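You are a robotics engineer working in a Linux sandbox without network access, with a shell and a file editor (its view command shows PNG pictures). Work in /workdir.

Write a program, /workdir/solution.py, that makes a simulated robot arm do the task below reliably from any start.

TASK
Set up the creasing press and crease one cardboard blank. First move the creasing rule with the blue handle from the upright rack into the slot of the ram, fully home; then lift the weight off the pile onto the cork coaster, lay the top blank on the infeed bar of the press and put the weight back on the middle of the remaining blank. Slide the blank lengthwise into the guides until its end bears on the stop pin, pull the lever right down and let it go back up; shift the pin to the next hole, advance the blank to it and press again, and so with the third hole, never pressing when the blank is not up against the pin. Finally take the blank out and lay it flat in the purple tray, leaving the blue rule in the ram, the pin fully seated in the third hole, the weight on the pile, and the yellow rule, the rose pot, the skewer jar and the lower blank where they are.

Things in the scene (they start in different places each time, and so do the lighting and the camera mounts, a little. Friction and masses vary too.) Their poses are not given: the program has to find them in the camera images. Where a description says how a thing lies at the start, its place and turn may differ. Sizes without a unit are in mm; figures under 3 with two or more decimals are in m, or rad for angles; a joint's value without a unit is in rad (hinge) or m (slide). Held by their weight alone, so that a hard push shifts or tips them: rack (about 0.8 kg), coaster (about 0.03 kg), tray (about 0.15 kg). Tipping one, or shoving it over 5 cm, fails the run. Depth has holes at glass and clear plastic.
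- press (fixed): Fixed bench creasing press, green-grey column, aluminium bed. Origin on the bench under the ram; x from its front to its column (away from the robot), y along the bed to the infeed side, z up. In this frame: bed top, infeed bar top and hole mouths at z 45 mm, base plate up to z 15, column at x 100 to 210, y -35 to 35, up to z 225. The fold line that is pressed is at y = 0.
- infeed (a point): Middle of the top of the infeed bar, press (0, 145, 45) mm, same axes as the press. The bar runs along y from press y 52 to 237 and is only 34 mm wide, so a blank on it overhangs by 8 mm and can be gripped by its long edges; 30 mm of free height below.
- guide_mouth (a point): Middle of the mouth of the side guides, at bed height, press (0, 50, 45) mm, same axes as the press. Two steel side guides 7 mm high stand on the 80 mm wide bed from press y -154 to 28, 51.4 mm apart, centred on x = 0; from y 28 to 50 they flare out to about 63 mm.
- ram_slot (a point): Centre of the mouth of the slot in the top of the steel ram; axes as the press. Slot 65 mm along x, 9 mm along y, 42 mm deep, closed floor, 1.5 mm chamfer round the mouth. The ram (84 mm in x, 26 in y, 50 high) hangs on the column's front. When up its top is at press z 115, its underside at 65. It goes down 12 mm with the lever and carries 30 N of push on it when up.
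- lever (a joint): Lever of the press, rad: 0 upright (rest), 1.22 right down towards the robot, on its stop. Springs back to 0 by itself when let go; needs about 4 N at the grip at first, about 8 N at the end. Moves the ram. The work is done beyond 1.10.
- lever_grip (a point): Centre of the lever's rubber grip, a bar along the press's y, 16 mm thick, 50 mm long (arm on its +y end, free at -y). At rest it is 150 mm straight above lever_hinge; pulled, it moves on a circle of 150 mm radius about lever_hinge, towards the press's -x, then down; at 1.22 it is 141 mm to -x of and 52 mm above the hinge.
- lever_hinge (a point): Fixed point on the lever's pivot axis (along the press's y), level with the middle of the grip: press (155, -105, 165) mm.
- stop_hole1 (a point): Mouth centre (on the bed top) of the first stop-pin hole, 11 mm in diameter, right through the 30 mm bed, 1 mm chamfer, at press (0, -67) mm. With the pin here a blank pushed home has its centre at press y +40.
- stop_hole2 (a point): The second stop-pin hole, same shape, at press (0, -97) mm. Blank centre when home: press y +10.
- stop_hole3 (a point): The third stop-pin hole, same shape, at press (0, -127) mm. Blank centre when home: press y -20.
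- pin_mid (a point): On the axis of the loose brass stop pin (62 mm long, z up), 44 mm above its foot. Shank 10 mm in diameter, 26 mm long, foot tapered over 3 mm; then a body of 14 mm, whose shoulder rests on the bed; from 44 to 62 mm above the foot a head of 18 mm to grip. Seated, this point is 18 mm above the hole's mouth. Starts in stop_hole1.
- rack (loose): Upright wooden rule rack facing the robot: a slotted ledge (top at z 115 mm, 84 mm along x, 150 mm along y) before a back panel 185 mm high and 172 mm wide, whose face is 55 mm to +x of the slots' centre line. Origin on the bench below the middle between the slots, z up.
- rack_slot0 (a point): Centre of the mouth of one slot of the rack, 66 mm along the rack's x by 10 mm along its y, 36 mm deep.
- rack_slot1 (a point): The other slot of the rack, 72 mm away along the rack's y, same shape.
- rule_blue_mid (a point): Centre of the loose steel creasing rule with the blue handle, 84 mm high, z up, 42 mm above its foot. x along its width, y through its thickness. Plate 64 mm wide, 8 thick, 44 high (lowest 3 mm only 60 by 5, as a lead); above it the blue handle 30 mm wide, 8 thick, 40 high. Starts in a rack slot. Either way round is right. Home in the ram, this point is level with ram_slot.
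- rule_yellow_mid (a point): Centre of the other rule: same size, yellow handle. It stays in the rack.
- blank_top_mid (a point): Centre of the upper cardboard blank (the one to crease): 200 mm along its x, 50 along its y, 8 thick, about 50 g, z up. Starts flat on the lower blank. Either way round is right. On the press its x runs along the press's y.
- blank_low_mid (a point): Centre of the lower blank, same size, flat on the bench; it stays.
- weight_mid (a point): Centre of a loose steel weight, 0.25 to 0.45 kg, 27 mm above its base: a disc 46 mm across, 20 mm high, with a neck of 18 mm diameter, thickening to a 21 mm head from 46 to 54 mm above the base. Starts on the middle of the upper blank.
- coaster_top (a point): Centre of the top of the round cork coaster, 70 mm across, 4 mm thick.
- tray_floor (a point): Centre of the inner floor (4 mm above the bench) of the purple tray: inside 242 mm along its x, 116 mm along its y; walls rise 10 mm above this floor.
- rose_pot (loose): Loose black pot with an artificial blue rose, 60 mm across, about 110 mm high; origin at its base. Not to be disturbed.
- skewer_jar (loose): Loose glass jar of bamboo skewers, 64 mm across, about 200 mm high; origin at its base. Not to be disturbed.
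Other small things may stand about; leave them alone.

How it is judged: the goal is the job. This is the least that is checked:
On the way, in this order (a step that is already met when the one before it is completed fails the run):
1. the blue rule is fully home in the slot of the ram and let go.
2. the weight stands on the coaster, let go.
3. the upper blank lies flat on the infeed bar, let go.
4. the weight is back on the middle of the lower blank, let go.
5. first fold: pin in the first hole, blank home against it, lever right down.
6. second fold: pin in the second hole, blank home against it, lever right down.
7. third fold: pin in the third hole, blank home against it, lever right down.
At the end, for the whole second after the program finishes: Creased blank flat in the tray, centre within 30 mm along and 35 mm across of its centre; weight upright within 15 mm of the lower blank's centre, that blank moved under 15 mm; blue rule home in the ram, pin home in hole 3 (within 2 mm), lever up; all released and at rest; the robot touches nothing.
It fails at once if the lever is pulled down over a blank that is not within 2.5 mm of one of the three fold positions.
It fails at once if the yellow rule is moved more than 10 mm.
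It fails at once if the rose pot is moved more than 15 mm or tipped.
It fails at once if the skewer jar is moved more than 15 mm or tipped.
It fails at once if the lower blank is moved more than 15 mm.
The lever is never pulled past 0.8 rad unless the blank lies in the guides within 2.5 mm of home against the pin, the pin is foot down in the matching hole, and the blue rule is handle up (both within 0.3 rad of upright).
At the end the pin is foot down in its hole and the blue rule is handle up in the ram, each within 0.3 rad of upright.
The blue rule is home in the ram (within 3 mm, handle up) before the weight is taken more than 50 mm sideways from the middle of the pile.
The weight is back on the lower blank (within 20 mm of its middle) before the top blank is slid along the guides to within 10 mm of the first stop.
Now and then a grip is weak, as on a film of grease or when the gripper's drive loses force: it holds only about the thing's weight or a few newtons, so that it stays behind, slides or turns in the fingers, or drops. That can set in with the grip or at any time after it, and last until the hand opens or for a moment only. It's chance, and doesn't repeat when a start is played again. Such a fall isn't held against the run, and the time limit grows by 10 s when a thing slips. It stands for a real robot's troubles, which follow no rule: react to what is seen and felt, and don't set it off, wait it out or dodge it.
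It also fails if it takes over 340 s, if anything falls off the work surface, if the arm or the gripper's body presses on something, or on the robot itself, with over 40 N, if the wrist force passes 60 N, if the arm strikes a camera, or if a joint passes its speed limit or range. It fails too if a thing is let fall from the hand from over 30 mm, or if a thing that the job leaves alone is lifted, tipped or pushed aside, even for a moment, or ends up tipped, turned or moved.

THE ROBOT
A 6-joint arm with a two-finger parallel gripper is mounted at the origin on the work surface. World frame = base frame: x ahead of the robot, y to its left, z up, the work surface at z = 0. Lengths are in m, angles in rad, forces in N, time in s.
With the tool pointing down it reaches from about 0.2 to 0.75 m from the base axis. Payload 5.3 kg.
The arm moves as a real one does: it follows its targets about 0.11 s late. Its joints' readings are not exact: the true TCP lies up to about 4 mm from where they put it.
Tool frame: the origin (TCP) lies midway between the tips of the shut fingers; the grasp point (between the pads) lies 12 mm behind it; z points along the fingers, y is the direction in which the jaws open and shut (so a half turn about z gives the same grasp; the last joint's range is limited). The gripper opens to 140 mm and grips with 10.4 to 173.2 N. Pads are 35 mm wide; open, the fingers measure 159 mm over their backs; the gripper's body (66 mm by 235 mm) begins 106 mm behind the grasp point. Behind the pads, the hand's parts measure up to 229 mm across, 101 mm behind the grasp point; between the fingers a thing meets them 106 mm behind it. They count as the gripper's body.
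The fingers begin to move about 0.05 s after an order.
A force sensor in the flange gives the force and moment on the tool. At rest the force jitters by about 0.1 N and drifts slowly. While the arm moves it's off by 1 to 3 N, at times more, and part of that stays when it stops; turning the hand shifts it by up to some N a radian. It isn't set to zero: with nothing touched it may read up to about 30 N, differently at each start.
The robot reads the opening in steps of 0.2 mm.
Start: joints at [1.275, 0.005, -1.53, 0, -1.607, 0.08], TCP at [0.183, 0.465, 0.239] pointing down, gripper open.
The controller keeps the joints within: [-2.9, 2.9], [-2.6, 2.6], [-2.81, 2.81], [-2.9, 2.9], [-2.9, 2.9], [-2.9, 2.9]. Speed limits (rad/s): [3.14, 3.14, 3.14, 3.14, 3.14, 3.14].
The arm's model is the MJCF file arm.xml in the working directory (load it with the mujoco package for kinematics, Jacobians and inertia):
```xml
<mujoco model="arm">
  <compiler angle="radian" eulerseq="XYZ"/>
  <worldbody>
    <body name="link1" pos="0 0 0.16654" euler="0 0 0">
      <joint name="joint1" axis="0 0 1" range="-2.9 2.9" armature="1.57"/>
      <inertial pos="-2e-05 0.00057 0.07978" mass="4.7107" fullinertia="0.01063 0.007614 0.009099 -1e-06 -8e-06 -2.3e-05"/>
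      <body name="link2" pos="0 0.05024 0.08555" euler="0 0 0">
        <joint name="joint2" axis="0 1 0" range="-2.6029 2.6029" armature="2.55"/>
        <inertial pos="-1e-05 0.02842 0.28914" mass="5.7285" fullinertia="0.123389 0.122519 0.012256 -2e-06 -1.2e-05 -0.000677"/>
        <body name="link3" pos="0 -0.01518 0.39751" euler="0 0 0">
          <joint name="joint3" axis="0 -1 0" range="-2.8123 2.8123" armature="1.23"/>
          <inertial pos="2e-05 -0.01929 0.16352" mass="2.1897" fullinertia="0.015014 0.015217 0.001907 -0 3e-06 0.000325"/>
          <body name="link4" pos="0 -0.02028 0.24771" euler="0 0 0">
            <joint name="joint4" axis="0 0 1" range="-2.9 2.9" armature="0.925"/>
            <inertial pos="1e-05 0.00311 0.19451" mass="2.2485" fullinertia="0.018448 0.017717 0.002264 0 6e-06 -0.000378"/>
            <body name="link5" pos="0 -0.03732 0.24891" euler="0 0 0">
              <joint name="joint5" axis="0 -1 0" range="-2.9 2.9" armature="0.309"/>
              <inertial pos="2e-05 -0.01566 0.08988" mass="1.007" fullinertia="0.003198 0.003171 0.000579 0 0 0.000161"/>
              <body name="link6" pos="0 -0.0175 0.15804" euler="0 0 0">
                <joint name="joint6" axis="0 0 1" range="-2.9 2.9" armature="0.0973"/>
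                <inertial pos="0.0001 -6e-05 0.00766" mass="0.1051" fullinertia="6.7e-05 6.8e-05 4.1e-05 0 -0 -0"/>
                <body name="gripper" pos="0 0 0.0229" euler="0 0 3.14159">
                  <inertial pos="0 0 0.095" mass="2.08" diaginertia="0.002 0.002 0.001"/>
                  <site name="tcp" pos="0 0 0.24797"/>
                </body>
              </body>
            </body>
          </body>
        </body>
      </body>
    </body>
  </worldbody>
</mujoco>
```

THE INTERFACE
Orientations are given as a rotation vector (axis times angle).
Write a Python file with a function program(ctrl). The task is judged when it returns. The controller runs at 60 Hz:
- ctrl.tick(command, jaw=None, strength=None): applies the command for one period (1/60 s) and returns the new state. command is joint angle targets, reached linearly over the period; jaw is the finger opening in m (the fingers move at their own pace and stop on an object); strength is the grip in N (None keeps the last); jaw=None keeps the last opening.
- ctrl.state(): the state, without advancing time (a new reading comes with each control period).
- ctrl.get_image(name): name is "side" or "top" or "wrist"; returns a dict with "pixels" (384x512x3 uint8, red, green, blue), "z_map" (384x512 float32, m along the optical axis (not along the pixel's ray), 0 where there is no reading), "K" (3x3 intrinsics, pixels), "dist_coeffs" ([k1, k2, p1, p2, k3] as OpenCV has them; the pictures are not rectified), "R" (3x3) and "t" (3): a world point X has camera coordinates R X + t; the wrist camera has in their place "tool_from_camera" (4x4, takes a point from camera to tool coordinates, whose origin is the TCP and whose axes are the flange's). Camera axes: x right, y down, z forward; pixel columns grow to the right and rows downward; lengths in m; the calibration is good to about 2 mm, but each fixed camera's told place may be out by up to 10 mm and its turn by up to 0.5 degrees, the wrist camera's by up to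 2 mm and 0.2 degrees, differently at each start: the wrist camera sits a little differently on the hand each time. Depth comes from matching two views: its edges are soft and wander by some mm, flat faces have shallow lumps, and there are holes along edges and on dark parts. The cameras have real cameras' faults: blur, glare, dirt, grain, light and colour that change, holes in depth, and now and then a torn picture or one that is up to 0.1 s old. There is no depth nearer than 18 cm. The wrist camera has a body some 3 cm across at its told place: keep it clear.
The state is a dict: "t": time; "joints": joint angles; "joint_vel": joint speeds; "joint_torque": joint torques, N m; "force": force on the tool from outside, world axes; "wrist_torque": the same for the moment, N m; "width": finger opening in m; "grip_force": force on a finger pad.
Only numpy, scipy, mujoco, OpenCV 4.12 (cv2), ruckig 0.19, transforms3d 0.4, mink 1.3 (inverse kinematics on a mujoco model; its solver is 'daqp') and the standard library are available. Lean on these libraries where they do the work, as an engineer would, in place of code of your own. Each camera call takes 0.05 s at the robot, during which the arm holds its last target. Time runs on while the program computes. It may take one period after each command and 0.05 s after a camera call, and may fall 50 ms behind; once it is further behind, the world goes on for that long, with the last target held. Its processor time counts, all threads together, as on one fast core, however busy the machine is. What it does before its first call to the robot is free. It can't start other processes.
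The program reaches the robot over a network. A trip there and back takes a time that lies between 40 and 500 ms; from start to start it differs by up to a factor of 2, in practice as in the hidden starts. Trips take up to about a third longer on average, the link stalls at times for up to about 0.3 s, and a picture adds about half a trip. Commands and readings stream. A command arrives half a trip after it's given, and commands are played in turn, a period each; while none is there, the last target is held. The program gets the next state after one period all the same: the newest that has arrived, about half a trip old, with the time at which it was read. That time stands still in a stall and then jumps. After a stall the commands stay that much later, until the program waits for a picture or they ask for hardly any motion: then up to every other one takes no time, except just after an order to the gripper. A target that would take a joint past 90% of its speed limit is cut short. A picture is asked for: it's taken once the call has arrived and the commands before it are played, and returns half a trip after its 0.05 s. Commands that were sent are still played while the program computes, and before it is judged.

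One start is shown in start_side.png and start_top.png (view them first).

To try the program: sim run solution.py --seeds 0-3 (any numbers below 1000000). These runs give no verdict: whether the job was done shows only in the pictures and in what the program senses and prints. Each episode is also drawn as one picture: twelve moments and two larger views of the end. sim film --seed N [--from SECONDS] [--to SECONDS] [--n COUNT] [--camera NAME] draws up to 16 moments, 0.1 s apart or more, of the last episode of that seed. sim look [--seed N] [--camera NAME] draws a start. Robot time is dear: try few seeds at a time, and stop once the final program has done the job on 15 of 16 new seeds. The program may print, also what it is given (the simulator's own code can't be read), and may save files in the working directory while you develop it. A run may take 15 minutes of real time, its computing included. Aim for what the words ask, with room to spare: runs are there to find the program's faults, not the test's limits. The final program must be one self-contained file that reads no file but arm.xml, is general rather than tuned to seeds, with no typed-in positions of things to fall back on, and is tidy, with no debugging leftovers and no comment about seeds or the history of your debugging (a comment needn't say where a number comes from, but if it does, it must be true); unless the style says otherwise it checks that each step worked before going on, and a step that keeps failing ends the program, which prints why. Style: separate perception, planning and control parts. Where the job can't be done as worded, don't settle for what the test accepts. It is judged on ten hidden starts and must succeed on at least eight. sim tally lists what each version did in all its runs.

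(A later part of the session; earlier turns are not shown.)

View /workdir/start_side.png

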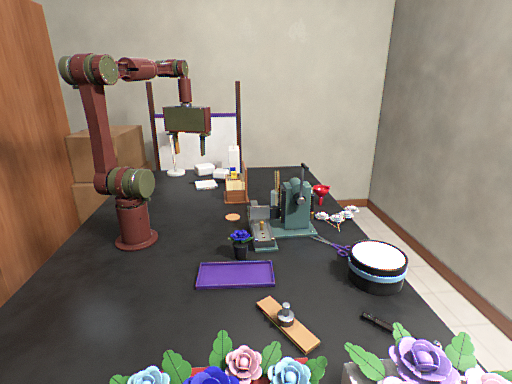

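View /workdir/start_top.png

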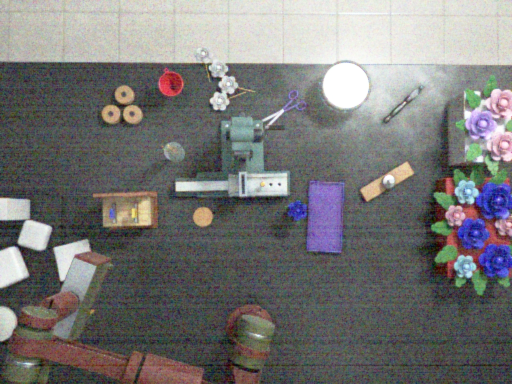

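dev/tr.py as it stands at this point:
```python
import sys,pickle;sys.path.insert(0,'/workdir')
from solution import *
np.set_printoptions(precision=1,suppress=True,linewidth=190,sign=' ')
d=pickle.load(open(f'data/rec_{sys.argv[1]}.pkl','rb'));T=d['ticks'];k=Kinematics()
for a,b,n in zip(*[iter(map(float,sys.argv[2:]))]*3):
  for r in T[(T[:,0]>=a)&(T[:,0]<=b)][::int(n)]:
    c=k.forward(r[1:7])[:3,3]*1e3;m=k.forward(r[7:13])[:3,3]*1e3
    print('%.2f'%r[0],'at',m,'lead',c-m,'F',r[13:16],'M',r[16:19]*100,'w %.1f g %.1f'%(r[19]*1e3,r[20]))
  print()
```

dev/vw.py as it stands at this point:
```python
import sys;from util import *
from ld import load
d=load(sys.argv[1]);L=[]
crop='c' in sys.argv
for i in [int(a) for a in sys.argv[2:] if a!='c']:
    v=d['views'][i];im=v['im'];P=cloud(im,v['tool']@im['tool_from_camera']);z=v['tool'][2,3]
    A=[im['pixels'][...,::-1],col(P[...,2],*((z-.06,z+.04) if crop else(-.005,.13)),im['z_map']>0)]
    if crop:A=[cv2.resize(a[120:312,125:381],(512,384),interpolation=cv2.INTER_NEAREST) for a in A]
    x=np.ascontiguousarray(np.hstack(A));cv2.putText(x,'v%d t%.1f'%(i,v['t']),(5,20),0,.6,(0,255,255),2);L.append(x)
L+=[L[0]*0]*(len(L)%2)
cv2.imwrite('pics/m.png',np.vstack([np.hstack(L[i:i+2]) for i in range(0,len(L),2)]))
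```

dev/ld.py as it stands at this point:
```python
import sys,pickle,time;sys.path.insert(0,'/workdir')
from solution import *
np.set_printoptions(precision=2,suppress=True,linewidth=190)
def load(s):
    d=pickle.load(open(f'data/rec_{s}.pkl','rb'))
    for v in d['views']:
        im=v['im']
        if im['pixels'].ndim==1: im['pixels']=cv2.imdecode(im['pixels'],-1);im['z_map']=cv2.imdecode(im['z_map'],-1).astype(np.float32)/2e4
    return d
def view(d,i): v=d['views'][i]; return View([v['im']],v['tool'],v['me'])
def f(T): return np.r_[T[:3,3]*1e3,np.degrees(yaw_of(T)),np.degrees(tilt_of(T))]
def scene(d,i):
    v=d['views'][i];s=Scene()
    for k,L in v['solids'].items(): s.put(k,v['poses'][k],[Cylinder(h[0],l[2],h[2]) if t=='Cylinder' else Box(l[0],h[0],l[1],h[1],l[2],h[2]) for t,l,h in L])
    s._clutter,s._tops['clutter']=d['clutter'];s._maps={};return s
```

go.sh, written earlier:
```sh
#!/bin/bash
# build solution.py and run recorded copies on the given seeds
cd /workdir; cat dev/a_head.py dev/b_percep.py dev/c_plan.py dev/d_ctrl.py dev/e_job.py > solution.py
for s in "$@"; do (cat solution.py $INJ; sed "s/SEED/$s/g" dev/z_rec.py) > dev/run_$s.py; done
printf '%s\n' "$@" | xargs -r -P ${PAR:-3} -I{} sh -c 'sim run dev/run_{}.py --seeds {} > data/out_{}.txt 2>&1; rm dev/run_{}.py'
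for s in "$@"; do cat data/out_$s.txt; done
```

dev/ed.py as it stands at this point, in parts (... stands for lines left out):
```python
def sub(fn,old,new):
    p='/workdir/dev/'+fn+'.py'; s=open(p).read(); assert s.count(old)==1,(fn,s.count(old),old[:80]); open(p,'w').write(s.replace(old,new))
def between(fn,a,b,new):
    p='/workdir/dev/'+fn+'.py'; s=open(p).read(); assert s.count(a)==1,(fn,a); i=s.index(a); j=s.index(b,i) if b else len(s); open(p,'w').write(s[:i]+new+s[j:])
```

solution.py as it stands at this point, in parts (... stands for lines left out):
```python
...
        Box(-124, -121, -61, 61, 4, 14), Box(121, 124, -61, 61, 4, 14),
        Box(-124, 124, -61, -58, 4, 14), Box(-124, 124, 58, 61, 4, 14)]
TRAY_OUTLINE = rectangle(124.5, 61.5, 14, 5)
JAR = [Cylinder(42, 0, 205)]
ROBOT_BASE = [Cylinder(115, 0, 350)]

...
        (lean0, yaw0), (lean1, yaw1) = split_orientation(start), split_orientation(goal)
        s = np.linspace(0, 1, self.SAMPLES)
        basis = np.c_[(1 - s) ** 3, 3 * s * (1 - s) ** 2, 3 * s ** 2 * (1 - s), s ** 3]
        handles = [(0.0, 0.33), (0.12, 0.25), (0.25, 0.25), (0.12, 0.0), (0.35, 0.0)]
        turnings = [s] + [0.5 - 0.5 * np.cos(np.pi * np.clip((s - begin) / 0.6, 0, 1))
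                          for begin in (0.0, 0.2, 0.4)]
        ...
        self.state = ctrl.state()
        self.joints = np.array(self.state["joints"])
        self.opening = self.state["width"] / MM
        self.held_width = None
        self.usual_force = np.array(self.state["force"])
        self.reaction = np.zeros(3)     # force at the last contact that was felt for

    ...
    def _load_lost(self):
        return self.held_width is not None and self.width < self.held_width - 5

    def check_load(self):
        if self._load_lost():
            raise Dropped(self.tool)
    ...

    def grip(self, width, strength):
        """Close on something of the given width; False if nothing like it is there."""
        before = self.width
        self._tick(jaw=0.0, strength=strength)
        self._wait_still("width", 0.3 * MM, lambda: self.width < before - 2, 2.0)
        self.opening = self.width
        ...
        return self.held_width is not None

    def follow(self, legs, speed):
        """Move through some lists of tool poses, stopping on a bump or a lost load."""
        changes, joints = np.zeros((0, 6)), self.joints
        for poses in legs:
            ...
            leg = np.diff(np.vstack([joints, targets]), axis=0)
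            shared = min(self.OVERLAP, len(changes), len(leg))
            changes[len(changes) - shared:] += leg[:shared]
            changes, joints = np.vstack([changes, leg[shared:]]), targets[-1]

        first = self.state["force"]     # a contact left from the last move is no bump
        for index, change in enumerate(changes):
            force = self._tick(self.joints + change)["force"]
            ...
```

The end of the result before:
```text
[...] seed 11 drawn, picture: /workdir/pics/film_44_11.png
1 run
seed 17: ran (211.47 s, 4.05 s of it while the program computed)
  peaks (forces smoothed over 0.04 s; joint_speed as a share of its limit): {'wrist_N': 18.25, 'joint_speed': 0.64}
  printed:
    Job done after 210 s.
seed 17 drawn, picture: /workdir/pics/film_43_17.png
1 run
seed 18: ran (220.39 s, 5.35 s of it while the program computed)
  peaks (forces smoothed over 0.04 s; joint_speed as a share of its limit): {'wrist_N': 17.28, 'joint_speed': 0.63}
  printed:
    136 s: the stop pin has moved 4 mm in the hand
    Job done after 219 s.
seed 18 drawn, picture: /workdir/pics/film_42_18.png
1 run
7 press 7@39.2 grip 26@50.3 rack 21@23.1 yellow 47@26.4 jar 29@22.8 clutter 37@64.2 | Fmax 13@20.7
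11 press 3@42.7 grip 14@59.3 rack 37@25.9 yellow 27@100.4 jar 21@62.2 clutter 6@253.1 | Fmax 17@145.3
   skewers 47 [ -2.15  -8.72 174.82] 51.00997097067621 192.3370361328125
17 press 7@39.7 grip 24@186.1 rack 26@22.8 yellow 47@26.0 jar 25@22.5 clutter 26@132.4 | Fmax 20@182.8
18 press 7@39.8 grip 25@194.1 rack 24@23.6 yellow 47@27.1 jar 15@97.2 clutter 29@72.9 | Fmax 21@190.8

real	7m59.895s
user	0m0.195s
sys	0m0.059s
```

```bash
cd /workdir; python dev/tr.py 11 36 41 20;  python dev/tr.py 18 130 134.5 20; grep -E "fallen" data/ev_7.txt data/ev_11.txt | cut -c1-150; python dev/vw.py 7 $(grep fallen data/ev_7.txt | tail -1 | grep -o 'v[0-9]*' | head -1| tr -d v); cp pics/m.png pics/m0.png;  python dev/vw.py 11 $(grep fallen data/ev_11.txt | grep -o ' v[0-9]*' | tr -d v); python -c "
import cv2,numpy as np
cv2.imwrite('pics/m.png',np.vstack([cv2.imread(f'pics/{n}.png') for n in('m0','m')]))"
```

View /workdir/pics/m.png

```text
36.01 at [ 416.1 -123.1  168.6] lead [-0.   0.1 -1.3] F [-7.1  5.3 -5.4] M [-5.3  0.4  7.5] w 7.9 g 27.3
36.33 at [ 416.1 -123.1  166.4] lead [ 0.   0.1 -1.5] F [-7.3  5.3 -5.4] M [-5.1  0.5  7.9] w 7.9 g 27.3
36.66 at [ 416.1 -123.1  163.8] lead [ 0.   0.1 -1.3] F [-7.1  5.1 -5.2] M [-4.9 -0.1  7.3] w 7.9 g 27.3
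37.01 at [ 416.1 -123.1  161.5] lead [ 0.   0.1 -1.3] F [-7.5  4.9 -5.8] M [-4.5  0.2  6.4] w 7.9 g 27.3
37.34 at [ 416.1 -123.1  159.2] lead [ 0.   0.1 -1.3] F [-7.5  5.3 -5.2] M [-4.9  0.2  7.6] w 7.9 g 27.3
37.67 at [ 416.1 -123.1  156.9] lead [ 0.   0.1 -1.9] F [-7.3  5.4 -5.4] M [-5.1  0.3  8.2] w 7.9 g 27.3
38.01 at [ 416.1 -123.1  152.1] lead [ 0.   0.1 -3.6] F [-7.7  5.7 -5. ] M [-4.8  0.4  7.4] w 7.9 g 27.3
38.34 at [ 416.1 -123.1  145.4] lead [ 0.   0.1 -3.6] F [-7.3  5.5 -5.5] M [-4.4  0.1  7. ] w 7.9 g 27.3
38.67 at [ 416.1 -123.1  138.8] lead [ 0.   0.1 -3.7] F [-7.2  4.8 -5.7] M [-4.   0.1  7.2] w 7.9 g 27.3
39.00 at [ 416.1 -123.1  132.6] lead [ 0.   0.1 -4.1] F [-7.2  4.6 -5.2] M [-4.4  0.6  7.8] w 7.9 g 27.3
39.34 at [ 416.1 -123.1  125.8] lead [ 0.   0.1 -1.4] F [-7.1  5.7 -4.6] M [-4.1 -1.2  7.8] w 7.9 g 27.3
39.67 at [ 416.1 -123.1  124. ] lead [ 0.   0.1 -1.3] F [-7.4  5.1 -4.9] M [-4.3  0.4  7.7] w 7.9 g 27.3
40.01 at [ 416.1 -123.1  122.4] lead [ 0.   0.1 -1.3] F [-7.5  5.2 -5. ] M [-4.7  0.7  7.5] w 7.9 g 27.3
40.34 at [ 416.5 -123.1  121.3] lead [-0.3  0.1 -1.9] F [-7.2  5.6 -1.2] M [14.1 -2.3  6.8] w 7.9 g 27.3
40.67 at [ 416.1 -123.1  119. ] lead [-0.   0.1 -0.8] F [-7.   5.5 -0.9] M [-1.8 -3.2  7.3] w 7.9 g 27.3

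130.00 at [500.7 -55.3  90. ] lead [-0.4  0.1 -1.1] F [ 0.8 -9.8 -0.2] M [ -2.9  -4.7 -33.6] w 17.5 g 11.1
130.32 at [500.9 -55.3  90. ] lead [-0.7  0.1 -1.7] F [ 0.9 -9.7  0.2] M [ -2.8  -0.6 -33.4] w 17.5 g 11.1
130.67 at [501.5 -55.3  89.1] lead [-1.3  0.1 -3. ] F [ 0.1 -9.7  0.1] M [ -2.9  -0.4 -32.9] w 17.5 g 11.1
131.00 at [500.4 -55.3  85.3] lead [-0.2  0.1 -1.5] F [ 0.7 -9.8 -0.3] M [ -3.   -2.4 -33.8] w 17.5 g 11.1
131.32 at [500.2 -55.3  82.8] lead [ 0.   0.1 -1.3] F [ 0.4 -9.6  0.1] M [ -3.7  -2.4 -33.3] w 17.5 g 11.1
131.66 at [500.2 -55.3  80.4] lead [ 0.   0.1 -1.3] F [ 0.7 -9.8 -0.2] M [ -1.7  -2.9 -33.4] w 17.5 g 11.1
132.00 at [500.2 -55.3  78.1] lead [ 0.   0.1 -1.3] F [ 0.8 -9.3  0.5] M [ -2.9  -5.3 -32.7] w 17.5 g 11.1
132.33 at [500.3 -55.3  74.9] lead [-0.   0.1 -3.5] F [  0.6 -10.    0.4] M [ -2.3  -3.1 -34. ] w 17.5 g 11.1
132.67 at [500.2 -55.3  69.6] lead [ 0.   0.1 -4.8] F [ 0.8 -9.5  0.6] M [ -3.1  -3.1 -34.4] w 17.5 g 11.1
133.00 at [500.2 -55.3  63.4] lead [ 0.   0.1 -2.3] F [ 0.3 -9.7 -0. ] M [ -3.6  -3.2 -33.8] w 17.5 g 11.1
133.33 at [500.3 -55.3  60.4] lead [-0.   0.1 -1. ] F [ 0.5 -9.6  0.1] M [ -3.8  -0.6 -34.1] w 17.5 g 11.1
133.67 at [500.4 -55.3  58.8] lead [-0.1  0.1 -1.1] F [ 0.6 -9.8  1.6] M [  0.4   2.1 -34.1] w 17.5 g 11.1
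133.98 at [500.4 -55.3  57.2] lead [-0.1  0.1 -1.2] F [ 0.7 -9.6  1.4] M [ -5.7  -5.8 -33.7] w 17.5 g 11.1
134.33 at [500.3 -55.3  55.3] lead [-0.   0.1 -0.6] F [ 0.7 -9.5  2. ] M [ -6.2  -8.4 -33.3] w 17.5 g 11.1

data/ev_7.txt:  59.9-  59.9 v13 cpu1.82 find_fallen(. . weight) -> [474.3 -83.3 27.9 y169.5 t71.0]
data/ev_7.txt:  63.0-  63.0 v15 cpu1.62 find_fallen(. . weight) -> None
data/ev_7.txt:  66.7-  66.7 v17 cpu1.67 find_fallen(. . weight) -> [474.7 -82.9 27.9 y171.4 t71.0]
data/ev_7.txt:  70.1-  70.1 v19 cpu1.72 find_fallen(. . weight) -> None
data/ev_7.txt:  73.9-  73.9 v21 cpu1.54 find_fallen(. . weight) -> None
data/ev_7.txt:  77.7-  77.7 v23 cpu1.62 find_fallen(. . weight) -> [474.6 -82.6 27.9 y170.3 t71.0]
data/ev_7.txt:  81.2-  81.2 v25 cpu1.62 find_fallen(. . weight) -> [475.3 -83.2 27.9 y170.1 t71.0]
data/ev_7.txt:  84.1-  84.1 v27 cpu1.32 find_fallen(. . weight) -> [476.2 -82.9 28.7 y170.3 t71.0]
data/ev_7.txt:  86.7-  86.7 v29 cpu1.47 find_fallen(. . weight) -> [475.1 -83.0 28.1 y169.7 t71.0]
data/ev_11.txt:  85.2-  85.2 v19 cpu0.42 find_fallen(. . top blank) -> [433.6 27.0 45.6 y84.7 t0.0]
data/ev_11.txt: 178.6- 178.6 v32 cpu1.37 find_fallen(. . stop pin) -> [369.8 -388.4 4.5 y-106.9 t85.0]
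data/ev_11.txt: 182.0- 182.0 v34 cpu1.40 find_fallen(. . stop pin) -> [370.1 -388.4 5.2 y-106.6 t85.0]
data/ev_11.txt: 198.7- 198.7 v37 cpu1.60 find_fallen(. . stop pin) -> [283.5 -300.0 4.9 y-0.3 t85.0]
```

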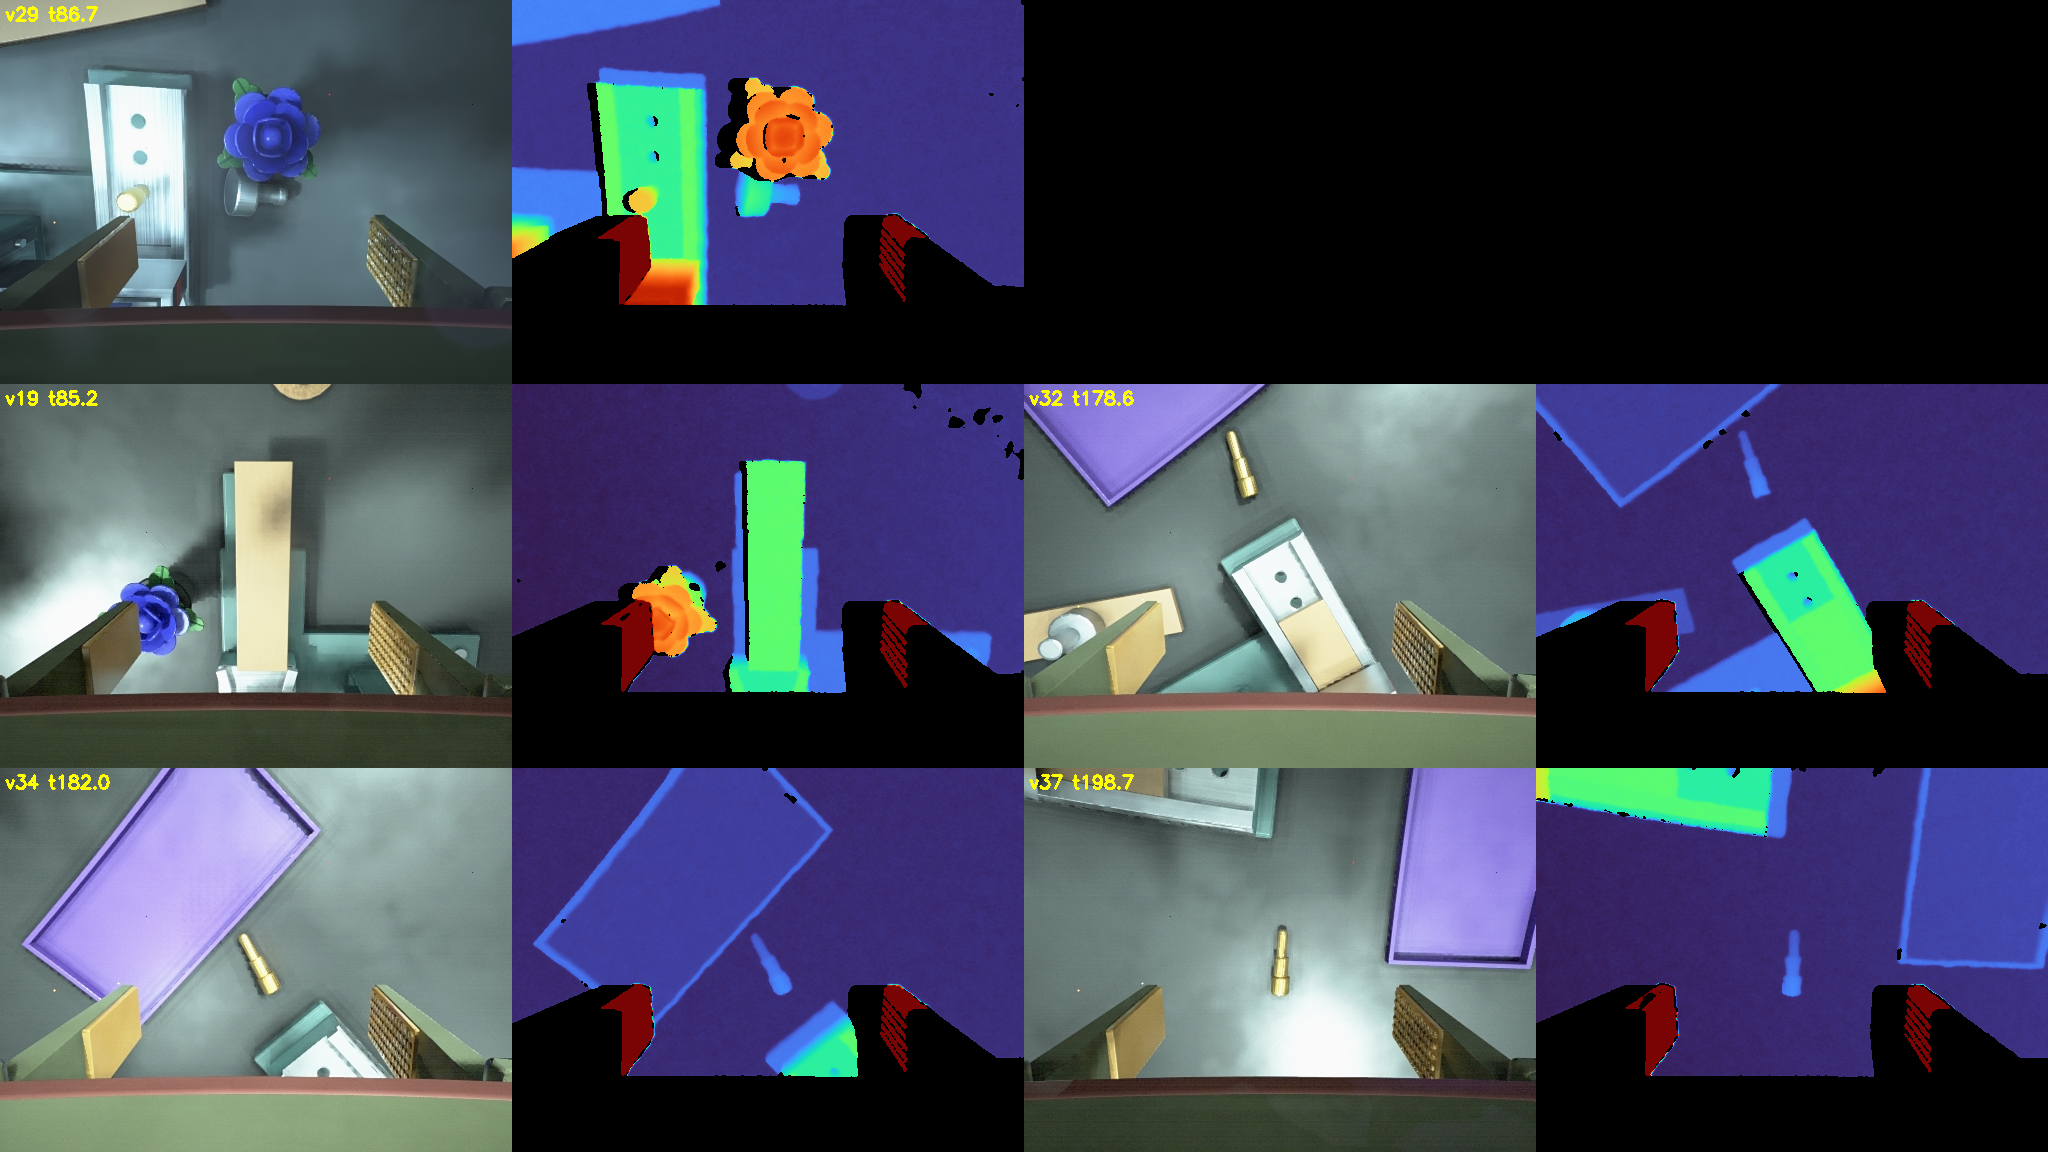

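```bash
cd /workdir; cat > dev/e6.py <<'E'
from ed import *
sub('a_head','JAR = [Cylinder(42,','JAR = [Cylinder(48,')
sub('c_plan','(0.12, 0.0), (0.35, 0.0)]','(0.12, 0.0), (0.35, 0.0), (0.4, -0.3)]')
sub('c_plan','handles = [(0.0, 0.33), (0.12, 0.25), (0.25, 0.25),','# Each control point lies so far inwards (m), at such a share of the change of bearing.\n        handles = [(0.0, 0.33), (0.12, 0.25), (0.25, 0.25),')
between('d_ctrl','''        first = self.state["force"]''','''    def move(''','''        self._play(self.joints + np.cumsum(np.vstack([np.zeros(6), changes]), axis=0))

    def _play(self, targets):
        """Send joint targets; slow down while the grip is weak, stop on a bump or a lost load."""
        first = self.state["force"]     # a contact left from the last move is no bump
        index, rate, dropped = 0.0, 1.0, None
        while index < len(targets) - 1 and rate > 0:
            index += rate
            joints = [np.interp(index, np.arange(len(targets)), column) for column in targets.T]
            force = self._tick(np.array(joints))["force"]
            self.usual_force += 0.01 * (force - self.usual_force)
            if np.linalg.norm(force - [first, self.usual_force], axis=1).min() > self.BUMP_FORCE:
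                self._yield()
                raise StepFailed("the hand ran into something")
            if dropped is None and self._load_lost():
                dropped = Dropped(self.tool)
            if dropped:
                rate -= 0.1
            else:
                rate = np.clip(rate + (-0.015 if self._grip_weak() else 0.015), 0.5, 1.0)
        if dropped:
            raise dropped

''')
sub('d_ctrl','targets[-1]\n\n        self._play','targets[-1]\n        self._play')
sub('d_ctrl','"""Move through some lists of tool poses, stopping on a bump or a lost load."""','"""Move through some lists of tool poses, one blending into the next."""')
sub('d_ctrl','''    def check_load(''','''    def _grip_weak(self):
        return self.held_width is not None and self.state["grip_force"] < 0.6 * self.strength

    def check_load(''')
sub('d_ctrl','''        before = self.width
''','''        before, self.strength = self.width, strength
''')
sub('d_ctrl','''        self.held_width = None
        self.usual''','''        self.held_width, self.strength = None, 0.0
        self.usual''')
E
python dev/e6.py; dev/go.sh; awk 'length>100{print FILENAME": "FNR}' solution.py; python - <<'E'
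import sys;sys.path.insert(0,'/workdir/dev')
from ld import *
T=load(17)['ticks'];g=np.round(T[:,20]/5)*5;print({float(v):int((g==v).sum()) for v in np.unique(g)})
E
sed -n '/^# Control/,$p' solution.py
```

```text
{0.0: 7152, 5.0: 1026, 20.0: 420, 25.0: 1, 30.0: 827, 40.0: 841, 45.0: 1, 60.0: 836, 80.0: 724}
# Control
# =============================================================================

class Dropped(StepFailed):
    """The thing in the hand is no longer there."""

    def __init__(self, tool):
        super().__init__("the load slipped out of the fingers")
        self.position = tool[:3, 3]


class Arm:
    """Plays motions, works the gripper and feels for contact."""

    BUMP_FORCE = 25.0       # N; more than this in a free move is a collision
    OVERLAP = 12            # periods by which the legs of a route overlap

    def __init__(self, ctrl, kinematics):
        self.ctrl, self.kinematics = ctrl, kinematics
        self.state = ctrl.state()
        self.joints = np.array(self.state["joints"])
        self.opening = self.state["width"] / MM
        self.held_width, self.strength = None, 0.0
        self.usual_force = np.array(self.state["force"])
        self.reaction = np.zeros(3)     # force at the last contact that was felt for

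    @property
    def target(self):
        return self.kinematics.forward(self.joints)

    @property
    def tool(self):
        return self.kinematics.forward(self.state["joints"])

    @property
    def width(self):
        return self.state["width"] / MM

    def _tick(self, joints=None, **gripper):
        if joints is not None:
            self.joints = joints
        self.state = self.ctrl.tick(self.joints, **gripper)
        return self.state

    def _load_lost(self):
        return self.held_width is not None and self.width < self.held_width - 5

    def _grip_weak(self):
        return self.held_width is not None and self.state["grip_force"] < 0.6 * self.strength

    def check_load(self):
        if self._load_lost():
            raise Dropped(self.tool)

    def average(self, key, periods=8):
        return np.mean([self._tick()[key] for _ in range(periods)], axis=0)

    def _wait_still(self, key, tolerance, arrived, timeout):
        """Wait until a reading has arrived and has stayed put for a moment."""
        reference, since = self.state[key], self.state["t"]
        for _ in range(int(timeout / DT)):
            state = self._tick()
            if np.max(abs(state[key] - reference)) > tolerance or not arrived():
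                reference, since = state[key], state["t"]
            elif state["t"] - since > 0.12:
                return

    def settle(self):
        self._wait_still("joints", 5e-4,
                         lambda: abs(self.state["joints"] - self.joints).max() < 0.012, 1.5)

    def pictures(self, camera, count=3):
        """Some pictures taken at rest, and the tool's pose at the time."""
        self.settle()
        images = [self.ctrl.get_image(camera) for _ in range(count)]
        return images, self.kinematics.forward(self.average("joints", 4))

    def set_opening(self, opening, wait=True):
        self.opening, self.held_width = opening, None
        self._tick(jaw=opening * MM, strength=20.0)
        if wait:
            self._wait_still("width", 0.5 * MM, lambda: abs(self.width - opening) < 2, 2.0)

    def grip(self, width, strength):
        """Close on something of the given width; False if nothing like it is there."""
        before, self.strength = self.width, strength
        self._tick(jaw=0.0, strength=strength)
        self._wait_still("width", 0.3 * MM, lambda: self.width < before - 2, 2.0)
        self.opening = self.width
        self.held_width = self.width if abs(self.width - width) < 3.5 else None
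        return self.held_width is not None

    def follow(self, legs, speed):
        """Move through some lists of tool poses, one blending into the next."""
        changes, joints = np.zeros((0, 6)), self.joints
        for poses in legs:
            if np.ptp(poses, axis=0).max() < 2e-4:
                continue
            targets = self.kinematics.trajectory(joints, poses, speed)
            leg = np.diff(np.vstack([joints, targets]), axis=0)
            shared = min(self.OVERLAP, len(changes), len(leg))
            changes[len(changes) - shared:] += leg[:shared]
            changes, joints = np.vstack([changes, leg[shared:]]), targets[-1]
        self._play(self.joints + np.cumsum(np.vstack([np.zeros(6), changes]), axis=0))

    def _play(self, targets):
        """Send joint targets; slow down while the grip is weak, stop on a bump or a lost load."""
        first = self.state["force"]     # a contact left from the last move is no bump
        index, rate, dropped = 0.0, 1.0, None
        while index < len(targets) - 1 and rate > 0:
            index += rate
            joints = [np.interp(index, np.arange(len(targets)), column) for column in targets.T]
            force = self._tick(np.array(joints))["force"]
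            self.usual_force += 0.01 * (force - self.usual_force)
            if np.linalg.norm(force - [first, self.usual_force], axis=1).min() > self.BUMP_FORCE:
                self._yield()
                raise StepFailed("the hand ran into something")
            if dropped is None and self._load_lost():
                dropped = Dropped(self.tool)
            if dropped:
                rate -= 0.1
            else:
                rate = np.clip(rate + (-0.015 if self._grip_weak() else 0.015), 0.5, 1.0)
        if dropped:
            raise dropped

    def move(self, goal, speed):
        self.follow([straight(self.target, goal)], speed)

    def _yield(self):
        """Take the target back to where the arm is, so that it stops pushing."""
        back = self.state["joints"] - self.joints
        periods = 2 + int(abs(back).max() / 0.03)
        for _ in range(periods):
            self._tick(self.joints + back / periods)

    def feel(self, direction, stages, limit, comply=False):
        """Move along a direction until the force against it passes the limit (N).

        Stages are (distance in mm from the start, speed in mm/s). If it is to comply, the
        hand gives way to sideways force. Returns the distance at which it met resistance,
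        or None.
        """
        self.settle()
        start, direction = self.target, np.asarray(direction, float)
        bias = self.average("force", 6)
        sent, speed, aside, force = 0.0, 4.0, np.zeros(3), np.zeros(3)
        for _ in range(int((stages[-1][0] / stages[-1][1] + 3) / DT)):
            force += 0.5 * (self.state["force"] - bias - force)
            gone = (self.tool[:3, 3] - start[:3, 3]) @ direction / MM
            self.check_load()
            if -force @ direction > limit:
                self._yield()
                self.reaction = self.average("force", 5) - bias
                return gone
            if np.linalg.norm(force) > self.BUMP_FORCE:
                self._yield()
                raise StepFailed("the hand is being pushed aside")
            if gone > stages[-1][0]:
                break
            wanted = next((value for end, value in stages if sent < end), stages[-1][1])
            speed = min(wanted, speed + 60 * DT)
            if sent - gone < 1.5 + 0.25 * speed:        # never run far ahead of the readings
                sent += speed * DT
            sideways = force - (force @ direction) * direction
            size = np.linalg.norm(sideways)
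            if comply and size > 2.0:
                aside += sideways / size * min(0.4 * (size - 2.0), 3.0) * DT
            self._tick(self.kinematics.inverse(shift(*(sent * direction + aside)) @ start,
                                               self.joints))
        return None


# =============================================================================
# The job
# =============================================================================

class Workcell:
    """The robot with what it knows of the bench: it can look for things and move them."""

    WIDE = 140              # mm of opening that keeps the fingers out of the picture
    HOVER = 4               # mm above a surface from which the hand feels its way down

    def __init__(self, ctrl):
        kinematics = Kinematics()
        self.scene = Scene()
        self.planner = Planner(self.scene, kinematics)
        self.arm = Arm(ctrl, kinematics)
        self.mount_error = np.zeros(3)
        self.levels = {}        # height (mm above the bench) of each thing's foot
        self.unsure = set()     # things that may have moved since they were last seen
        self.fallen = set()     # things found somewhere else than they were left
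        self.grasp = None       # how the thing in the hand is held

    # ---- Moving and looking -------------------------------------------------

    def travel(self, goal, opening=None, load=None):
        """Go to a tool pose by a free path, with a load or changing the opening on the way."""
        arm = self.arm
        legs = self.planner.route(arm.target, goal, max(arm.opening, opening or 0), load)
        if opening is not None and opening != arm.opening:
            if opening > arm.opening:
                arm.follow([legs.pop(0)], 0.35)
            arm.set_opening(opening, wait=False)
        arm.follow(legs, 0.45 if load is None else 0.33)

    def look(self, count=3):
        return View(*self.arm.pictures("wrist", count), self.mount_error)

    def look_from(self, tool, count=3):
        self.travel(self.planner.clear_above(tool, self.WIDE), self.WIDE)
        return self.look(count)

    def views_of(self, frame, height, yaw=None, count=3):
        """Views from above a place: a first one, then higher ones from other sides."""
        x, y = frame[:2, 3]
        bearing = np.arctan2(y, x)
        twist = split_orientation(self.arm.target)[1] if yaw is None else wrap(yaw - bearing)
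        twist = np.clip(twist, -2.6, 2.6)
        back = -np.copysign(1, twist)
        for inward, up, change in ((0, 0, 0), (25, 30, 0.8 * back), (30, 90, 2.2 * back)):
            tool = (pose((x, y, 0), bearing) @ shift(-inward, 0, min(height + up, 280))
                    @ turn("z", twist + change) @ DOWN)
            yield self.look_from(tool, 3 if up else count)

    def measure(self, name, guess, outline, height, yaw=None, least=0.4, **options):
        """Look down on something until its outline is found; returns its pose and the view."""
        for view in self.views_of(guess, height, yaw):
            frame, seen = view.fit_outline(guess, outline, **options)
            if seen > least:
                return frame, view
        raise StepFailed(f"the wrist camera does not show the {name}")

    # ---- Keeping track of things --------------------------------------------

    def pose_of(self, thing):
        return self.scene.poses[thing.name]

    def note(self, thing, frame, level):
        self.scene.put(thing.name, frame, thing.solids)
        self.levels[thing] = level

    def spot(self, thing, view):
        """Update a thing's pose if the view shows it upright about where it is expected."""
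        guess, level = self.pose_of(thing), self.levels[thing]
        reach, swing = (24, 0.08) if thing is BLANK else (14, 0)
        frame, seen = view.fit_outline(guess, thing.outline, level, reach, swing)
        rise = view.top_height(thing, frame, level) - thing.height - level
        if seen < (0.36 if thing is BLANK else 0.6) or not abs(rise) < 4:
            return False
        if abs(rise) > 1.2:
            frame, level = raised(frame, rise), level + rise
        self.note(thing, frame, level)
        self.unsure.discard(thing)
        return True

    def locate(self, thing, count=3, may_approach=True):
        """Find a thing where it was left or, failing that, wherever it has fallen."""
        height = max(self.levels[thing] + thing.height + (120 if thing is BLANK else 65), 120)
        middle = self.pose_of(thing) @ shift(z=thing.height / 2)
        for view in self.views_of(middle, height, count=count):
            if self.spot(thing, view):
                return view
            self.scene.remove(thing.name)
            view = self.look()
            frame = find_fallen(view, self.scene, thing)
            if frame is not None:
                self.fallen.add(thing)
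                self.note(thing, frame, (frame[2, 3] - view.bench_z(frame[:3, 3])) / MM)
                if tilt_of(frame) < 0.02 and self.spot(thing, view):
                    return view
                x, y, _ = to_local(view.tool, to_world(frame, (0, 0, thing.height / 2)))
                if may_approach and np.hypot(x - 20, y) > 70:
                    return self.locate(thing, 1, may_approach=False)
                self.unsure.discard(thing)
                return view
        raise StepFailed(f"the {thing.name} is not to be seen")

    def is_at(self, thing, goal, level, tolerance):
        frame = self.pose_of(thing)
        askew = abs(np.sin(yaw_of(frame) - yaw_of(goal))) if thing.symmetry == 2 else 0.0
        return (frame[2, 2] > 0.995 and askew < 0.1 and abs(self.levels[thing] - level) < 1.6
                and np.linalg.norm((frame - goal)[:2, 3]) < tolerance * MM)

    # ---- Moving things ------------------------------------------------------

    def transfer(self, thing, goal, level, tolerance):
        """Bring a thing, wherever it is by now, to a goal and see that it has got there."""
        view = None
        if self.grasp is None and thing in self.unsure:
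            view = self.locate(thing)
        if self.grasp is not None or not self.is_at(thing, goal, level, tolerance):
            try:
                if self.grasp is None:
                    self.pick(thing, self.grasp_for(thing, goal))
                self.place(thing, goal, level)
            except Dropped as dropped:
                self.give_up_load(thing, dropped.position)
                raise
            view = self.locate(thing, count=1)
            if not self.is_at(thing, goal, level, tolerance):
                raise StepFailed(f"the {thing.name} did not end up in its place")
        return view

    def give_up_load(self, thing, position):
        """Note where a thing slipped, and set it down if it still hangs in the fingers."""
        arm = self.arm
        self.grasp = arm.held_width = None
        arm.settle()
        if arm.width > 4:
            position = arm.tool[:3, 3]
            arm.feel((0, 0, -1), [(position[2] / MM - 5, 20)], 4.0)
        if np.linalg.norm(position[:2] - self.pose_of(thing)[:2, 3]) > 10 * MM:
            self.scene.poses[thing.name] = pose(position)
            self.levels[thing] = BED_Z
        arm.set_opening(arm.opening)

    def grasp_for(self, thing, goal):
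        """A grasp that brings a thing to its goal, if need be after moving it to a better place."""
        def choose(*frames):
            with self.scene.without(thing.name):
                return self.planner.choose_grasp(thing, frames, self.arm.joints)

        grasp = choose(self.pose_of(thing), goal)
        if grasp is None and choose(self.pose_of(thing)):
            for rest, level in self.resting_places(thing):
< truncated lines 328-447 >
...t(f"{self.arm.state['t']:.0f} s: the {thing.name} has moved {moved:.0f} mm in the hand")
        return moved

    @staticmethod
    def overhang(thing, frame, tool):
        """How far (mm) a thing reaches above the lowest point of the fingers."""
        tips = to_world(tool, [(-17.5, 0, 0), (17.5, 0, 0)])
        return (thing.edges(frame)[:, 2].max() - tips[:, 2].min()) / MM


class Job(Workcell):
    """The steps of the job. Each starts from what is known by then, so it can be tried again."""

    ATTEMPTS = 6
    NEAREST_GRIP_Y = 81     # least press y at which the hand clears the column on the infeed

    def __init__(self, ctrl):
        super().__init__(ctrl)
        self.press = None
        self.coaster_guesses = []

    def run(self):
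        steps = [("survey the bench", self.survey),
                 ("measure the press", self.measure_press),
                 ("find the blue rule", self.find_rule),
                 ("put the rule in the ram", self.mount_rule),
                 ("find the coaster", self.find_coaster),
                 ("find the tray", self.find_tray),
                 ("find the pile", self.find_pile),
                 ("put the weight on the coaster", self.park_weight),
                 ("lay the blank on the infeed", self.feed_blank),
                 ("put the weight back", self.return_weight),
                 *((f"make fold {hole + 1}", partial(self.make_fold, hole)) for hole in range(3)),
                 ("leave the press in order", self.check_press),
                 ("lay the blank in the tray", self.deliver_blank)]
        for name, step in steps:
            for _ in range(self.ATTEMPTS):
                try:
                    step()
                    break
                except StepFailed as reason:
                    print(f"{self.arm.state['t']:.0f} s: could not {name}: {reason}")
            else:
                print(f"Stopped: failed {self.ATTEMPTS} times to {name}.")
                return
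        print(f"Job done after {self.arm.state['t']:.0f} s.")

    # ---- Finding things -----------------------------------------------------

    def survey(self):
        """Draw the arm out of the top camera's view and find everything roughly."""
        aside = pose((0.0, 0.36, 0.28), np.pi / 2) @ DOWN
        if self.press is None:
            self.arm.move(aside, 0.45)
        else:
            self.travel(aside)
        overview = Overview(self.arm.pictures("top")[0])
        found = {"press": (overview.press(), PRESS), "rack": (overview.rack(), RACK),
                 "pile": (overview.pile(), [Box(-105, 105, -30, 30, 0, 70)]),
                 "tray": (overview.tray(), TRAY), "jar": (overview.jar(), JAR)}
        found["lever grip"] = found["press"][0], LEVER_GRIP
        found["yellow rule"] = found["rack"][0], [Box(-32, 32, -40, 40, 115, 163)]
        coasters, clutter = overview.coasters(), overview.clutter()
        found["coaster"] = coasters[0], COASTER

        def enter(correction):
            for name, (frame, solids) in found.items():
                self.scene.put(name, correction @ frame, solids)
            self.scene.put_clutter(clutter + correction[:3, 3])
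            self.coaster_guesses = [correction @ frame for frame in coasters]

        # The wrist camera's view of the press tells how far the top camera is out.
        enter(np.eye(4))
        guess = found["press"][0]
        self.press, _ = self.measure("press", guess, PRESS_OUTLINE, 230, yaw_of(guess), reach=32)
        enter(pose((*(self.press - guess)[:2, 3], 0)))

    def measure_press(self):
        """Find the press exactly, and with it the wrist camera's mounting error."""
        self.mount_error = np.zeros(3)
        tools, sightings = [], []
        for yaw in np.radians([100, 35, -35, -100]):
            view = self.look_from(self.press @ shift(-30, 0, 200) @ turn("z", yaw) @ DOWN)
            frame, seen = view.fit_outline(self.press, PRESS_OUTLINE, reach=8, swing=0.02)
            if seen > 0.25:
                tools.append(view.tool)
                sightings.append(frame)
        if len(tools) < 3:
            raise StepFailed("the wrist camera does not show the press")
        self.mount_error[:2], self.press = solve_mount(tools, sightings)

        # Touching the infeed bar with the fingertips gives the error along the tool.
        spot = self.over_infeed(85, 0)
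        self.travel(raised(spot, 12), 12)
        self.arm.move(raised(spot, 5), 0.05)
        gone = self.arm.feel((0, 0, -1), [(10, 5)], 3.5)
        self.arm.move(raised(spot, 12), 0.1)
        if gone is None or abs(gone - 5) > 3.5:
            raise StepFailed("the infeed bar is not felt at the height the camera sees")
        self.mount_error[2] = gone - 5
        self.press = raised(self.press, 5 - gone)
        self.scene.put("press", self.press, PRESS)
        self.scene.put("lever grip", self.press, LEVER_GRIP)
        self.note(PIN, self.pin_seat(0), BED_Z - PIN_SHANK)

    def find_rule(self):
        guess, blueness = self.scene.poses["rack"], np.zeros(2)
        for view in self.views_of(guess, 235, yaw_of(guess)):
            rack, seen = view.fit_outline(guess, RACK_OUTLINE)
            slots = [rack @ shift(0, y, RACK_SLOT_FLOOR) for y in (-RACK_SLOT_Y, RACK_SLOT_Y)]
            if seen > 0.4:
                blueness += [handle_blueness(view, slot) for slot in slots]
                if np.ptp(blueness) > 30:
                    break
        else:
            raise StepFailed("the wrist camera does not show which rule is the blue one")
        blue, yellow = slots[blueness.argmax()], slots[blueness.argmin()]
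        self.scene.put("rack", rack, RACK)
        self.scene.put("yellow rule", yellow, RULE.solids)
        self.note(RULE, blue, RACK_SLOT_FLOOR)
        self.unsure.add(RULE)
        self.spot(RULE, view)

    def find_coaster(self):
        guess = self.coaster_guesses.pop(0)
        self.coaster_guesses.append(guess)
        frame, _ = self.measure("coaster", guess, COASTER_OUTLINE, 130, least=0.6,
                                swing=0, step=2.0)
        self.scene.put("coaster", frame, COASTER)

    def find_tray(self):
        frame, _ = self.measure("tray", self.scene.poses["tray"], TRAY_OUTLINE, 180,
                                least=0.3, step=6.0)
        self.scene.put("tray", frame, TRAY)

    def find_pile(self):
        top, view = self.measure("pile", self.scene.poses["pile"], BLANK.outline, 160,
                                 least=0.36, level=8)
        self.scene.put("pile", raised(top, -8), BLANK.solids)
        self.note(BLANK, top, 8)
        self.note(WEIGHT, raised(top, 8), 16)
        self.unsure |= {BLANK, WEIGHT}
        self.spot(WEIGHT, view)

    # ---- Setting up and clearing away ---------------------------------------

    def mount_rule(self):
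        self.transfer(RULE, self.press @ shift(z=RAM_SLOT_FLOOR), RAM_SLOT_FLOOR, 4)

    def park_weight(self):
        self.transfer(WEIGHT, self.scene.poses["coaster"] @ shift(z=4), 4, 8)

    def feed_blank(self):
        self.transfer(BLANK, self.blank_on_press(INFEED_Y), BED_Z, 4)

    def return_weight(self):
        pile = self.scene.poses["pile"]
        view = self.transfer(WEIGHT, pile @ shift(z=8), 8, 6) or self.locate(WEIGHT)
        frame, seen = view.fit_outline(pile, BLANK.outline)
        if seen > 0.36 and np.linalg.norm((frame - self.pose_of(WEIGHT))[:2, 3]) > 9 * MM:
            self.scene.put("pile", frame, BLANK.solids)
            raise StepFailed("the weight is off the middle of the lower blank")

    def deliver_blank(self):
        if self.grasp is None and self.blank_y() < 125 and self.blank_in_line():
            self.draw_blank(INFEED_Y - 10)
        self.transfer(BLANK, self.scene.poses["tray"] @ shift(z=4), 4, 15)

    # ---- Working the press --------------------------------------------------

    def pin_seat(self, hole):
        return self.press @ shift(0, HOLE_Y[hole], BED_Z - PIN_SHANK)

    def blank_on_press(self, y):
        return self.press @ shift(0, y, BED_Z) @ turn("z", np.pi / 2)

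    def blank_y(self):
        return to_local(self.press, self.pose_of(BLANK)[:3, 3])[1]

    def blank_in_line(self):
        return self.is_at(BLANK, self.blank_on_press(self.blank_y()), BED_Z, 5)

    def over_infeed(self, y, height):
        """Tool pose with the jaws across the infeed bar and the tips `height` mm above it."""
        return self.press @ shift(0, y, BED_Z + height) @ turn("z", -np.pi / 2) @ DOWN

    def has_room(self, tool, opening):
        with self.scene.without(BLANK.name):
            return self.planner.crowding(tool, opening) < 2

    def draw_blank(self, goal_y):
        """Slide the blank along the press by its long edges, in as many grips as that takes."""
        arm, opening = self.arm, BLANK.grasps[0].opening
        if BLANK in self.unsure:
            self.find_blank_end()
        farthest = self.NEAREST_GRIP_Y + 60
        while farthest < 240 and self.has_room(self.over_infeed(farthest + 10, 2), opening):
            farthest += 10
        while abs(goal_y - self.blank_y()) > 8:
            y = self.blank_y()
            start = np.clip(y, self.NEAREST_GRIP_Y, farthest - 40) if goal_y > y else min(
                farthest, y + 50)
            end = np.clip(start + goal_y - y, self.NEAREST_GRIP_Y, farthest)
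            self.travel(self.over_infeed(start, 24), opening)
            arm.move(self.over_infeed(start, -3), 0.08)
            arm.settle()
            self.unsure.add(BLANK)
            try:
                if not arm.grip(50, 20.0):
                    raise StepFailed("the fingers missed the blank")
                arm.move(self.over_infeed(start, 0), 0.03)
                arm.move(self.over_infeed(end, -1.5), 0.07)
                arm.settle()
            finally:
                moved = to_local(self.press, arm.tool[:3, 3])[1] - start
                self.note(BLANK, self.blank_on_press(y + moved), BED_Z)
                arm.set_opening(opening)
            self.find_blank_end()
            if abs(self.blank_y() - y - moved) > 8:
                raise StepFailed("the blank slid in the fingers")

    def find_blank_end(self):
        """Find the blank on the infeed bar, by its rear end if the rest is in the press."""
        view = self.look_from(self.over_infeed(min(self.blank_y() + 75, 190), 125))
        points, _ = view.within(self.press, Box(-12, 12, 58, 300, BED_Z + 5, BED_Z + 12))
        if len(points) > 200:
            rear = np.sort(points[:, 1])[-30]
            self.note(BLANK, self.blank_on_press(rear - 100), BED_Z)
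        if len(points) > 200 and self.blank_y() < 120:
            self.unsure.discard(BLANK)
        elif not self.spot(BLANK, view):
            self.locate(BLANK)
        if not self.blank_in_line():
            raise StepFailed("the blank has come off the line of the guides")

    def make_fold(self, hole):
        self.seat_pin(hole)
        self.advance_blank(hole)
        self.inspect_press(hole, with_blank=True)
        self.pull_lever()

    def check_press(self):
        self.seat_pin(2)
        self.inspect_press(2, with_blank=False)

    def seat_pin(self, hole):
        self.mount_rule()
        self.transfer(PIN, self.pin_seat(hole), BED_Z - PIN_SHANK, 3.5)
        self.note(PIN, self.pin_seat(hole), BED_Z - PIN_SHANK)

    def advance_blank(self, hole):
        """Push the blank's rear end, fingers astride the bar, until the pin is felt to stop it."""
        home = HOLE_Y[hole] + PIN_RADIUS + 100
        behind, run_up, opening = 100 + 17.5, 8, 39
        if BLANK in self.unsure and self.grasp is None:
            self.find_blank_end()
        if self.grasp is not None or not self.blank_in_line():
            self.feed_blank()
        if not self.has_room(self.over_infeed(self.blank_y() + behind + 12, 3), opening):
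            self.draw_blank(min(self.blank_y(), home + 12))
        start = self.blank_y() + behind + run_up
        self.travel(self.over_infeed(start, 22), opening)
        self.arm.move(self.over_infeed(start, 2), 0.07)
        distance = start - behind - home
        self.unsure.add(BLANK)
        gone = self.arm.feel(-self.press[:3, 1], [(distance - 4, 45), (distance + 5, 6)], 5.0)
        reached = to_local(self.press, self.arm.tool[:3, 3])[1]
        self.note(BLANK, self.blank_on_press(max(home, reached - behind)), BED_Z)
        self.arm.move(self.over_infeed(reached + 8, 6), 0.05)
        if gone is None or gone < distance - 2.5:
            raise StepFailed("the blank was not felt to stop at the pin")
        self.unsure.discard(BLANK)

    def inspect_press(self, hole, with_blank):
        """See that the ram is up with the rule home, the pin seated and the blank against it."""
        seats = ((RULE, self.press, RAM_SLOT_FLOOR), (PIN, self.pin_seat(hole), BED_Z - PIN_SHANK))
        views = self.views_of(self.press @ shift(-25, -15), 195, yaw_of(self.press) - np.pi / 2,
                              3 if with_blank else 1)
        for view in views:
            wrong = [thing for thing, seat, level in seats
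                     if not abs(view.top_height(thing, seat, level) - level - thing.height) < 1.6]
            if with_blank:
                press, seen = view.fit_outline(self.press, PRESS_OUTLINE, reach=2, swing=0)
                front = blank_front(view, press if seen > 0.15 else self.press)
                if not abs(front - HOLE_Y[hole] - PIN_RADIUS) < 1.7:
                    wrong.append(BLANK)
            if not wrong:
                return
        self.unsure.update(wrong)
        raise StepFailed("not seen to be home: " + ", ".join(thing.name for thing in wrong))

    def pull_lever(self):
        """Take the lever down to its stop and back. Its grip has to turn between the pads,
        so they enclose it without squeezing."""
        arm, press = self.arm, self.press
        stand_off = lever_tool(press, 0) @ shift(z=-55)
        self.travel(stand_off, 36)
        arm.move(lever_tool(press, 0), 0.15)
        arm.set_opening(19)
        free = arm.average("force", 4)
        stroke = np.array([lever_tool(press, angle)
                           for angle in np.linspace(0, LEVER_STOP - 0.01, 25)])
        onward = press[:3, :3] @ (-np.cos(LEVER_STOP), 0, -np.sin(LEVER_STOP))
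        try:
            arm.follow([stroke], 0.14)
            gone = arm.feel(onward, [(12, 7)], 4.0)
            resistance = (free - arm.average("force", 12)) @ onward
        finally:
            passed = np.linalg.norm(stroke[:, :3, 3] - arm.target[:3, 3], axis=1).argmin()
            back = stroke[max(passed - 1, 2)::-1]
            arm.move(back[0], 0.025)
            arm.follow([back], 0.18)
            arm.set_opening(36, wait=False)
            arm.move(stand_off, 0.15)
        if gone is None or resistance < 5:
            raise StepFailed("the lever was not felt to reach its stop")


def program(ctrl):
    cv2.setNumThreads(1)
    Job(ctrl).run()
```

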